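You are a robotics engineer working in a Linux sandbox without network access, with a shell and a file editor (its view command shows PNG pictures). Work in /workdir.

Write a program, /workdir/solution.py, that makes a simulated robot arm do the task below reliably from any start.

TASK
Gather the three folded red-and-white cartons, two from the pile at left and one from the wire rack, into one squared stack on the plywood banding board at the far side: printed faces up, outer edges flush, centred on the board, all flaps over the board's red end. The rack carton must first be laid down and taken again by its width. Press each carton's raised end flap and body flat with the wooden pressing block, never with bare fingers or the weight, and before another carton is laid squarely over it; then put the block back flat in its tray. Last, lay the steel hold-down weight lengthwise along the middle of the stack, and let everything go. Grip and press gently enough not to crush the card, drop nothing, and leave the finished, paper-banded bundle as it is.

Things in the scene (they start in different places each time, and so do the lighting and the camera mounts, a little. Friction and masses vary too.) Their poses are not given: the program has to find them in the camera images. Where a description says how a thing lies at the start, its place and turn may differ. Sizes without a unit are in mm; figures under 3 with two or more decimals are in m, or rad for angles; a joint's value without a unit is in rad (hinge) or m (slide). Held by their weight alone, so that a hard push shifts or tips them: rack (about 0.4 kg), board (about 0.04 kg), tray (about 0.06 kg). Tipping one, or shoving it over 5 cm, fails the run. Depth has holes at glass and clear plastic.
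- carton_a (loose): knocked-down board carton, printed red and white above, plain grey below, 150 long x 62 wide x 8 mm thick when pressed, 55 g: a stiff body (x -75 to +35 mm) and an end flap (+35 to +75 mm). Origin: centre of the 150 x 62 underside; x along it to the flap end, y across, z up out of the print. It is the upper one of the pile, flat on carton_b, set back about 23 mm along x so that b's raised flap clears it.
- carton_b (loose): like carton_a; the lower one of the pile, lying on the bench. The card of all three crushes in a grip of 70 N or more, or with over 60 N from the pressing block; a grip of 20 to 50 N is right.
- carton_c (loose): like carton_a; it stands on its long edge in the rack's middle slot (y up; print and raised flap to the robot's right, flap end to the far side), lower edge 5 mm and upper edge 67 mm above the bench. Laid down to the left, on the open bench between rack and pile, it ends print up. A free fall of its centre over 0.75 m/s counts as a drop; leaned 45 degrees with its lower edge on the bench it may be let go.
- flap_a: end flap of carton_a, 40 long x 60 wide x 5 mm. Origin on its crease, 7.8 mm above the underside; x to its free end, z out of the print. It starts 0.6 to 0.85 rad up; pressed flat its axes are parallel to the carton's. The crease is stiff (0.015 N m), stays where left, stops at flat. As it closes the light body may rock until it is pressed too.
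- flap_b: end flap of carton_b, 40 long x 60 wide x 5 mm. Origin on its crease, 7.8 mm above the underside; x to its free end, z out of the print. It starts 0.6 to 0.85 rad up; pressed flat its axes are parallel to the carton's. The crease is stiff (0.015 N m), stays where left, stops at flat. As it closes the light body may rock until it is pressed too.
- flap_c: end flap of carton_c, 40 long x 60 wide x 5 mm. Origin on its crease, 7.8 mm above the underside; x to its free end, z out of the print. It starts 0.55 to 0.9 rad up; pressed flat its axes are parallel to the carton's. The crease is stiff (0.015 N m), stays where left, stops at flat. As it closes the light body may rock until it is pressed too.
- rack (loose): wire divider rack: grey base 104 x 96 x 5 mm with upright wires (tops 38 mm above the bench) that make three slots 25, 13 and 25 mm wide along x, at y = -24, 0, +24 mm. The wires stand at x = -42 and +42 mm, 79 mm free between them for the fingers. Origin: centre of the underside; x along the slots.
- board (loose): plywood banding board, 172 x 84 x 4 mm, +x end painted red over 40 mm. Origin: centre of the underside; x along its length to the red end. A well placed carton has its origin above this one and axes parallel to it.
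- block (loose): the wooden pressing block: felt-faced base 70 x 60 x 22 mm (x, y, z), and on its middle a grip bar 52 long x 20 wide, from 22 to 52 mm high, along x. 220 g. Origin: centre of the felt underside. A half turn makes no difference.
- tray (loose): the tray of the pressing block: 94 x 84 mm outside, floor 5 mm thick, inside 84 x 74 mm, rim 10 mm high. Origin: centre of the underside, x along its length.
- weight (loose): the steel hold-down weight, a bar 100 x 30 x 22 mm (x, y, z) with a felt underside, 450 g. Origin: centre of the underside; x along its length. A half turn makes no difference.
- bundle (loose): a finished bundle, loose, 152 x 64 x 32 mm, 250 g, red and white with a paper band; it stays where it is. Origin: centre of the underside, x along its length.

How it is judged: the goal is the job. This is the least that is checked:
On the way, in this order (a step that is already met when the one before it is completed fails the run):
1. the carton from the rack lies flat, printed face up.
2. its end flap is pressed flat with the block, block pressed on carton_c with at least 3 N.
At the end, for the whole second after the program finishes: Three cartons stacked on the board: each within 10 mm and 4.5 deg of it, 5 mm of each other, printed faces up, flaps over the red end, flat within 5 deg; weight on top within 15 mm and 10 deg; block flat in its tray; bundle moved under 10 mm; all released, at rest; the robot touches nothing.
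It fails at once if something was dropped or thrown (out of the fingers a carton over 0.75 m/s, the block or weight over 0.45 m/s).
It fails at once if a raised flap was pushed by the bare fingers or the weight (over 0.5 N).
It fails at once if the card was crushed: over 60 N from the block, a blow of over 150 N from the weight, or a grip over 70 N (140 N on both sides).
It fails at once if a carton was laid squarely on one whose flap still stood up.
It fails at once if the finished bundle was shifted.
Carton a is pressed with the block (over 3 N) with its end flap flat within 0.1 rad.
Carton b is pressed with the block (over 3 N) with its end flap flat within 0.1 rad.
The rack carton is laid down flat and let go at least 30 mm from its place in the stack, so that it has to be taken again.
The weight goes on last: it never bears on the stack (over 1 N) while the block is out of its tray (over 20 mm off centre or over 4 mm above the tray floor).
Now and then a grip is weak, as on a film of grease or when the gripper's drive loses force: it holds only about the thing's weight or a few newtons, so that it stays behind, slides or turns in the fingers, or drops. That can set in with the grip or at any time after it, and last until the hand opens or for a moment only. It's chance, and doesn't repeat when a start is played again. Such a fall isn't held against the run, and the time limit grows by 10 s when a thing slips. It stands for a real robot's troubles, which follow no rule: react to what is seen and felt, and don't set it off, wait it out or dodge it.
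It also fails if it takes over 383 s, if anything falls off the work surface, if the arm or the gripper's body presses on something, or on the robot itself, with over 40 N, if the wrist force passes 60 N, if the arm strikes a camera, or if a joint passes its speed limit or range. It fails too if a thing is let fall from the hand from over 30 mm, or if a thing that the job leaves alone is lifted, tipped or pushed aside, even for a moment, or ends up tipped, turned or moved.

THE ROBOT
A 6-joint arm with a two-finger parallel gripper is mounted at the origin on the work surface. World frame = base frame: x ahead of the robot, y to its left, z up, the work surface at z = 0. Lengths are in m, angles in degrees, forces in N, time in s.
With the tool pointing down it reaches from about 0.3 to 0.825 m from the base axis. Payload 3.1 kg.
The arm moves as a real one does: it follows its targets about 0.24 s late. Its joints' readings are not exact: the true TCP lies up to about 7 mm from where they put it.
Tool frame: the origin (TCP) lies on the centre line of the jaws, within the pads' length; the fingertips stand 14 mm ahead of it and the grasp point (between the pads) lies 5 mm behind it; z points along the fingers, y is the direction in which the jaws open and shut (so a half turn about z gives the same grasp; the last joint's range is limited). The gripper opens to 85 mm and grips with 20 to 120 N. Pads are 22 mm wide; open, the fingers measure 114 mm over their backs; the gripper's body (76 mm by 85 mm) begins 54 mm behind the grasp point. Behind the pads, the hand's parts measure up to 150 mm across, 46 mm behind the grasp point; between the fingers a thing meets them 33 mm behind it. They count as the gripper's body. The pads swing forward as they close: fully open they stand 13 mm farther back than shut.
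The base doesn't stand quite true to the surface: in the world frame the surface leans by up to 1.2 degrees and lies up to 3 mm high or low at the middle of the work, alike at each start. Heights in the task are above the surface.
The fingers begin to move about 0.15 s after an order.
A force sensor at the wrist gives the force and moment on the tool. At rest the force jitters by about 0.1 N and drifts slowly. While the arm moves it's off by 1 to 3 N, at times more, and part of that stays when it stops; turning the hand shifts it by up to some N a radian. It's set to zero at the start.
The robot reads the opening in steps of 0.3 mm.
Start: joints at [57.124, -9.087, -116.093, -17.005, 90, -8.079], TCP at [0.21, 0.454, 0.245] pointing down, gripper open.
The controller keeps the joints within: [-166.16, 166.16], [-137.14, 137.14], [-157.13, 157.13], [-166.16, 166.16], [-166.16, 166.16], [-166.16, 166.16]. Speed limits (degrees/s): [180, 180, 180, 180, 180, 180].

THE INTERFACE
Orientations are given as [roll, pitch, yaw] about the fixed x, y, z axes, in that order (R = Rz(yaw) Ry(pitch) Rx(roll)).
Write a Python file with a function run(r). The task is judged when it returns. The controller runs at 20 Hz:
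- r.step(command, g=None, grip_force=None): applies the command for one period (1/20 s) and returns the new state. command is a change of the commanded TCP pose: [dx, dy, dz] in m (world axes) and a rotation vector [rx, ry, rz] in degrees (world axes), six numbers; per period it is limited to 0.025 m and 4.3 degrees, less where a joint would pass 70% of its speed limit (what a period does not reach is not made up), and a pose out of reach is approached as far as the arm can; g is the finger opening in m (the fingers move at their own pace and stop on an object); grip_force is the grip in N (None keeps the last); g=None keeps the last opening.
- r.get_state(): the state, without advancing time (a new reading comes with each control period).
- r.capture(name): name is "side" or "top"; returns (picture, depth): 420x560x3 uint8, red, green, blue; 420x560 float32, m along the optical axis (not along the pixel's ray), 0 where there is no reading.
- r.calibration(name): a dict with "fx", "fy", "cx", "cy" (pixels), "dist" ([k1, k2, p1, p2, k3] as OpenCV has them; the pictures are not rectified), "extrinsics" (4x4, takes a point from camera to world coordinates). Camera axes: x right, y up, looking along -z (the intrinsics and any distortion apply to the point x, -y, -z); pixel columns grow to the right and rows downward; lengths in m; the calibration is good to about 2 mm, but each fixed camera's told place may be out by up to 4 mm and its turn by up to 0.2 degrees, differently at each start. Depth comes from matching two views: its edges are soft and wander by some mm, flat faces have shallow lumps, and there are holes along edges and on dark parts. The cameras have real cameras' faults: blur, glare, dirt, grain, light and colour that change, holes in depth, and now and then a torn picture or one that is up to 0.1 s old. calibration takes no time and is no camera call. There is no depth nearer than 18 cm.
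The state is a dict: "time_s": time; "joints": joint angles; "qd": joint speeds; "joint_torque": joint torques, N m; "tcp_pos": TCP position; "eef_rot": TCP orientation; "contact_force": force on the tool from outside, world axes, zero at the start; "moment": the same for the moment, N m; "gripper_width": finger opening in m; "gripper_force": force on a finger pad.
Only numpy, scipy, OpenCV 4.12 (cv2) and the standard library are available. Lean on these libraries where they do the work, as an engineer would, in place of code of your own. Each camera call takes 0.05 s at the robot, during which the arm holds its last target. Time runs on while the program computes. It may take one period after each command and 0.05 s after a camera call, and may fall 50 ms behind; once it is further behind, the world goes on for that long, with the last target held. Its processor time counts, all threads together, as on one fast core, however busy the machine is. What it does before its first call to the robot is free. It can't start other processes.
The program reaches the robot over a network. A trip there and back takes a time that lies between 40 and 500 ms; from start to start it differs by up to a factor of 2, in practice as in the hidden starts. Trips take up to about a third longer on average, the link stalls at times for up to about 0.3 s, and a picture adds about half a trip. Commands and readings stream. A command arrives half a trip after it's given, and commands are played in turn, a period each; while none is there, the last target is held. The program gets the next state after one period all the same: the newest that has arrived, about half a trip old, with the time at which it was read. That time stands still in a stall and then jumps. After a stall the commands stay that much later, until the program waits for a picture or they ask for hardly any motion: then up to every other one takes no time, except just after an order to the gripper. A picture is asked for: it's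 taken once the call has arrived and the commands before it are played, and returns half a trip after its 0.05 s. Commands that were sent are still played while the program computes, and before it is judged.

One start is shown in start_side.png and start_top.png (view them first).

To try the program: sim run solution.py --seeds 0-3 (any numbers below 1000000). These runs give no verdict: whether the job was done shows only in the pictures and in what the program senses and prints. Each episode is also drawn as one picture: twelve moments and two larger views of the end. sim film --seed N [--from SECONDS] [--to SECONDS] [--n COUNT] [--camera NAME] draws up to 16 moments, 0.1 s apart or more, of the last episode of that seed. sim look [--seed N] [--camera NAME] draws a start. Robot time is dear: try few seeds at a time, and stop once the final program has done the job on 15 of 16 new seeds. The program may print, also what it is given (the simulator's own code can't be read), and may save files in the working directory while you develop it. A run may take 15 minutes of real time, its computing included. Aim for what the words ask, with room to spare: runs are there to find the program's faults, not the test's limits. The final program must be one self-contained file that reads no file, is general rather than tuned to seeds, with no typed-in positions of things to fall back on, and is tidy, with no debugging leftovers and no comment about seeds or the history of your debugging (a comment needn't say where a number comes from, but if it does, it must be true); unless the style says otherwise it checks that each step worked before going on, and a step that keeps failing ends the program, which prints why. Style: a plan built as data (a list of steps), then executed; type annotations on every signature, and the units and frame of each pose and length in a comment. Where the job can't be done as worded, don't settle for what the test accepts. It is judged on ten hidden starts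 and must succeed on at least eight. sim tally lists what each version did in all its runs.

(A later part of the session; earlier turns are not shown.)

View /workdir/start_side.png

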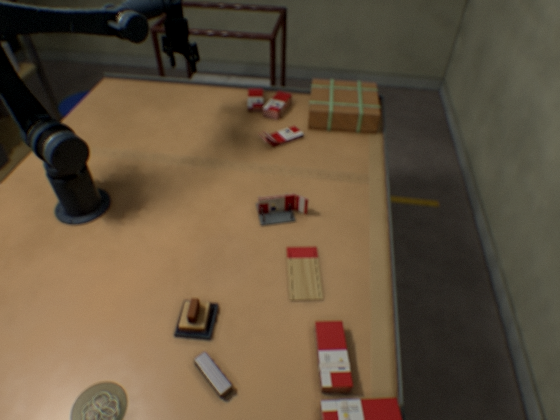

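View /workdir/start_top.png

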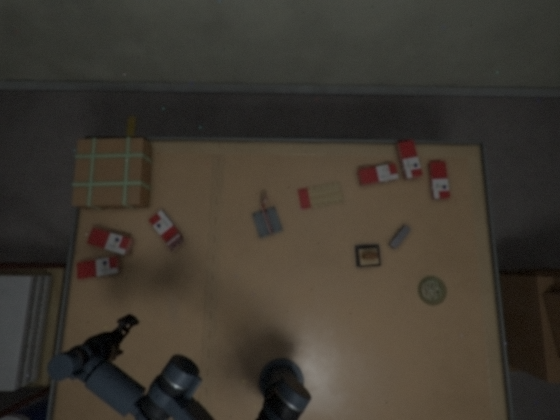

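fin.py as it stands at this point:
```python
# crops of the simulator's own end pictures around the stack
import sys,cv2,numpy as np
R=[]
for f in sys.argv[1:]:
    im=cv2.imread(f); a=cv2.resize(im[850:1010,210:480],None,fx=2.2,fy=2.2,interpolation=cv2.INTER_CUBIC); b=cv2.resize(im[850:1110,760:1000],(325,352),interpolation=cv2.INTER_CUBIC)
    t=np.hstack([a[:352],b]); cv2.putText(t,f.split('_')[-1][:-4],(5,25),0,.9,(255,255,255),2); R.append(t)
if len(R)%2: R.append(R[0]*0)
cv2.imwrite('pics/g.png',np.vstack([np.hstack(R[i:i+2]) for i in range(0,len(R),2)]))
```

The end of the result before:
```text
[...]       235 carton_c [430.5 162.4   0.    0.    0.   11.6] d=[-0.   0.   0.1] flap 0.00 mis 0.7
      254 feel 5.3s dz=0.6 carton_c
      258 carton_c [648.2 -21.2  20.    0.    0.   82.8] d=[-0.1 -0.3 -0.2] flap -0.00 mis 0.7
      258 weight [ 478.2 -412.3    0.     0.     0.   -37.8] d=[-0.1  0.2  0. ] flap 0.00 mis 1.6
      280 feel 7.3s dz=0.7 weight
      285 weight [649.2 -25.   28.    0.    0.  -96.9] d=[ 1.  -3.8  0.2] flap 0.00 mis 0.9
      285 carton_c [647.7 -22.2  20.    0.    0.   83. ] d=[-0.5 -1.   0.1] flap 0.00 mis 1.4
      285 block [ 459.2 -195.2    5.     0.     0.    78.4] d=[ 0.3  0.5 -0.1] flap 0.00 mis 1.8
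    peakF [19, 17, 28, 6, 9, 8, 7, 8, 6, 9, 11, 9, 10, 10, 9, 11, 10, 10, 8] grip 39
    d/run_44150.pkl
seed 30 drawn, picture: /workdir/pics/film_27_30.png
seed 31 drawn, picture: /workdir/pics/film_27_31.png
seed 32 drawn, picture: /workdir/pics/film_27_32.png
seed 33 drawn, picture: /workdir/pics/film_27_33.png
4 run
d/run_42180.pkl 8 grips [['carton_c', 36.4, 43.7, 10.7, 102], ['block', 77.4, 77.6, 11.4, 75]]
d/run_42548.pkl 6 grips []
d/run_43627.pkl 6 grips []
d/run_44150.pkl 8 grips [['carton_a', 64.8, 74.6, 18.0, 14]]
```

```bash
cd /workdir; rm d/run_*; md5sum solution.py; sim run solution.py --seeds 100-107 > f1.txt 2>&1; grep -v -E "done: (feel|lay the r|put|press|square|stack)" f1.txt | cut -c1-150; python3 fin.py $(grep -o "/workdir/pics/film.*png" f1.txt)
```

View /workdir/pics/g.png

```text
09a348de35d4a22835ad28d80a81d697  solution.py
seed 100: ran (250.09 s, 5.19 s of it while the program computed)
  peaks (forces smoothed over 0.04 s; joint_speed as a share of its limit): {'wrist_N': 29.16, 'joint_speed': 0.51}
  printed:
      245 s  done: lay the weight on the stack
      245 s  done: check the finished work
seed 101: ran (275.22 s, 6.05 s of it while the program computed)
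  peaks (forces smoothed over 0.04 s; joint_speed as a share of its limit): {'wrist_N': 30.17, 'joint_speed': 0.48}
  printed:
      180 s  mishap: carton_b slipped out of the fingers
      238 s  mishap: weight slipped out of the fingers
      270 s  done: lay the weight on the stack
      270 s  done: check the finished work
seed 102: ran (220.77 s, 5.25 s of it while the program computed)
  peaks (forces smoothed over 0.04 s; joint_speed as a share of its limit): {'wrist_N': 26.67, 'joint_speed': 0.5}
  printed:
      217 s  done: lay the weight on the stack
      217 s  done: check the finished work
seed 103: ran (252.42 s, 5.15 s of it while the program computed)
  peaks (forces smoothed over 0.04 s; joint_speed as a share of its limit): {'wrist_N': 25.89, 'joint_speed': 0.5}
  printed:
    the block has shifted in the fingers: taking it afresh
    the block has shifted in the fingers: taking it afresh
      248 s  done: lay the weight on the stack
      248 s  done: check the finished work
seed 104: ran (213.72 s, 5.12 s of it while the program computed)
  peaks (forces smoothed over 0.04 s; joint_speed as a share of its limit): {'wrist_N': 28.1, 'joint_speed': 0.39}
  printed:
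      209 s  done: lay the weight on the stack
      209 s  done: check the finished work
seed 105: ran (239.21 s, 4.92 s of it while the program computed)
  peaks (forces smoothed over 0.04 s; joint_speed as a share of its limit): {'wrist_N': 27.79, 'joint_speed': 0.43}
  printed:
    felt nothing under carton_b
      203 s  mishap: bad grip on weight: 29 mm, 23 N
      234 s  done: lay the weight on the stack
      234 s  done: check the finished work
seed 106: ran (219.97 s, 6.06 s of it while the program computed)
  peaks (forces smoothed over 0.04 s; joint_speed as a share of its limit): {'wrist_N': 28.44, 'joint_speed': 0.36}
  printed:
      172 s  mishap: carton_c slipped out of the fingers
      216 s  done: lay the weight on the stack
      216 s  done: check the finished work
seed 107: ran (252.77 s, 6.17 s of it while the program computed)
  peaks (forces smoothed over 0.04 s; joint_speed as a share of its limit): {'wrist_N': 26.34, 'joint_speed': 0.39}
  printed:
      248 s  done: lay the weight on the stack
      248 s  done: check the finished work
seed 100 drawn, picture: /workdir/pics/film_35_100.png
seed 101 drawn, picture: /workdir/pics/film_35_101.png
seed 102 drawn, picture: /workdir/pics/film_35_102.png
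seed 103 drawn, picture: /workdir/pics/film_35_103.png
seed 104 drawn, picture: /workdir/pics/film_35_104.png
seed 105 drawn, picture: /workdir/pics/film_35_105.png
seed 106 drawn, picture: /workdir/pics/film_35_106.png
seed 107 drawn, picture: /workdir/pics/film_35_107.png
8 run
```

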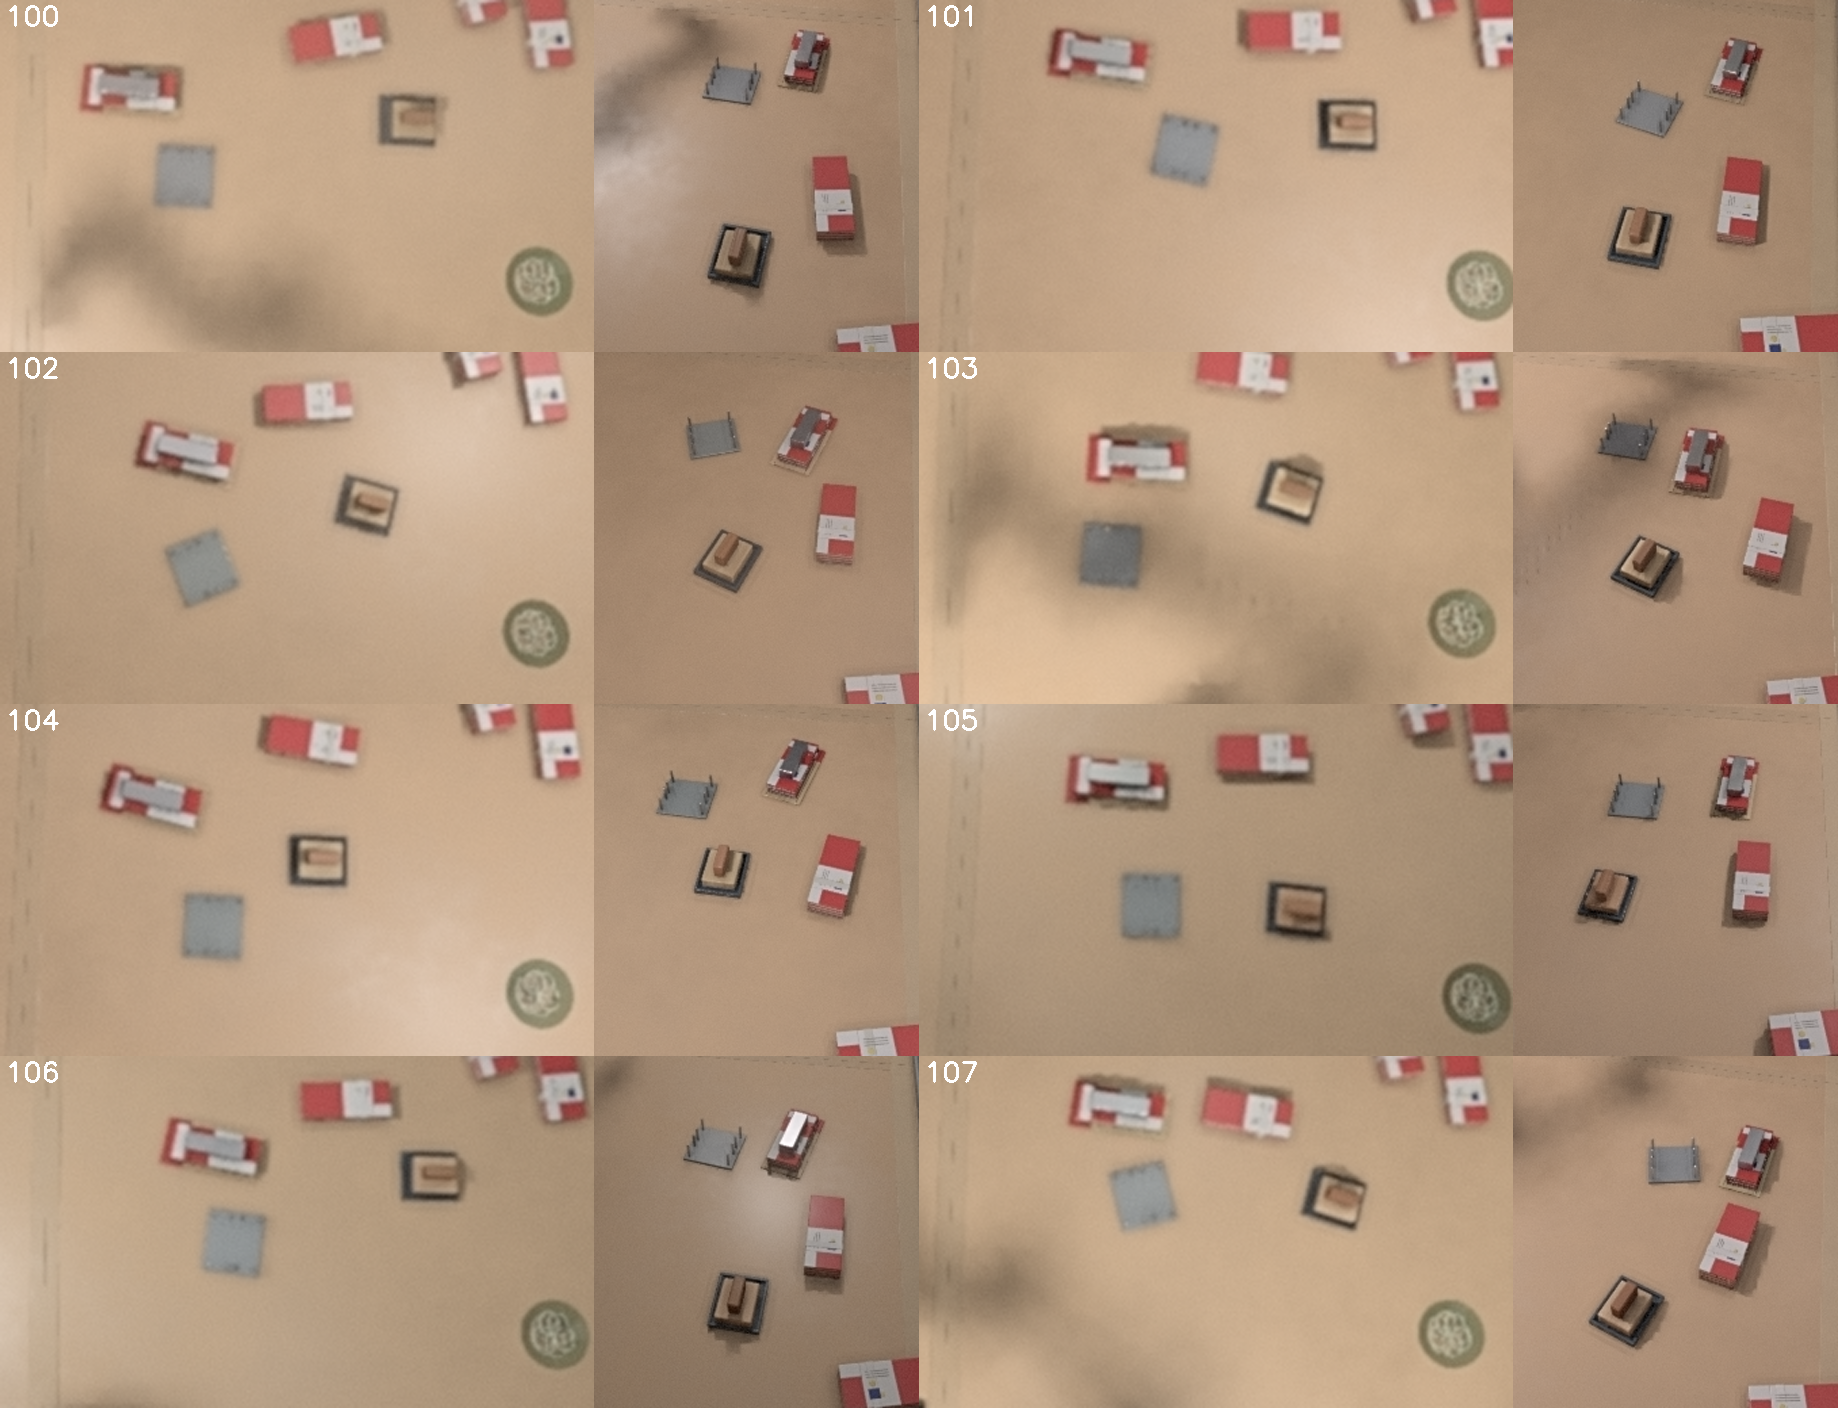

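```bash
cd /workdir; sim run solution.py --seeds 108-115 > f2.txt 2>&1; grep -v -E "done: (feel|lay the r|put|press|square|stack)" f2.txt | cut -c1-150; python3 fin.py $(grep -o "/workdir/pics/film.*png" f2.txt)
```

View /workdir/pics/g.png

```text
seed 108: ran (317.07 s, 8.12 s of it while the program computed)
  peaks (forces smoothed over 0.04 s; joint_speed as a share of its limit): {'wrist_N': 46.4, 'joint_speed': 0.68}
  printed:
      257 s  mishap: bad grip on carton_c: 44 mm, 18 N
      270 s  mishap: bad grip on carton_c: 34 mm, 38 N
      283 s  mishap: bad grip on carton_c: 34 mm, 37 N
      296 s  mishap: bad grip on carton_c: 40 mm, 35 N
      309 s  mishap: bad grip on carton_c: 43 mm, 38 N
    stopped: could not stack the rack carton: bad grip on carton_c: 43 mm, 38 N
seed 109: ran (220.17 s, 4.81 s of it while the program computed)
  peaks (forces smoothed over 0.04 s; joint_speed as a share of its limit): {'wrist_N': 24.05, 'joint_speed': 0.51}
  printed:
      215 s  done: lay the weight on the stack
      215 s  done: check the finished work
seed 110: ran (279.94 s, 6.06 s of it while the program computed)
  peaks (forces smoothed over 0.04 s; joint_speed as a share of its limit): {'wrist_N': 28.06, 'joint_speed': 0.38}
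  printed:
       88 s  mishap: bad grip on block: 20 mm, 12 N
      204 s  mishap: carton_b slipped out of the fingers
      275 s  done: lay the weight on the stack
      275 s  done: check the finished work
seed 111: ran (226.08 s, 4.72 s of it while the program computed)
  peaks (forces smoothed over 0.04 s; joint_speed as a share of its limit): {'wrist_N': 27.23, 'joint_speed': 0.48}
  printed:
      222 s  done: lay the weight on the stack
      222 s  done: check the finished work
seed 112: ran (262.73 s, 6.27 s of it while the program computed)
  peaks (forces smoothed over 0.04 s; joint_speed as a share of its limit): {'wrist_N': 28.9, 'joint_speed': 0.38}
  printed:
      258 s  done: lay the weight on the stack
      258 s  done: check the finished work
seed 113: ran (204.71 s, 4.99 s of it while the program computed)
  peaks (forces smoothed over 0.04 s; joint_speed as a share of its limit): {'wrist_N': 25.67, 'joint_speed': 0.5}
  printed:
      201 s  done: lay the weight on the stack
      201 s  done: check the finished work
seed 114: ran (261.56 s, 4.79 s of it while the program computed)
  peaks (forces smoothed over 0.04 s; joint_speed as a share of its limit): {'wrist_N': 29.31, 'joint_speed': 0.46}
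  printed:
    felt nothing under carton_b
      256 s  done: lay the weight on the stack
      256 s  done: check the finished work
seed 115: ran (255.76 s, 5.83 s of it while the program computed)
  peaks (forces smoothed over 0.04 s; joint_speed as a share of its limit): {'wrist_N': 30.63, 'joint_speed': 0.46}
  printed:
      250 s  done: lay the weight on the stack
      250 s  done: check the finished work
seed 108 drawn, picture: /workdir/pics/film_43_108.png
seed 109 drawn, picture: /workdir/pics/film_43_109.png
seed 110 drawn, picture: /workdir/pics/film_43_110.png
seed 111 drawn, picture: /workdir/pics/film_43_111.png
seed 112 drawn, picture: /workdir/pics/film_43_112.png
seed 113 drawn, picture: /workdir/pics/film_43_113.png
seed 114 drawn, picture: /workdir/pics/film_43_114.png
seed 115 drawn, picture: /workdir/pics/film_43_115.png
8 run
```

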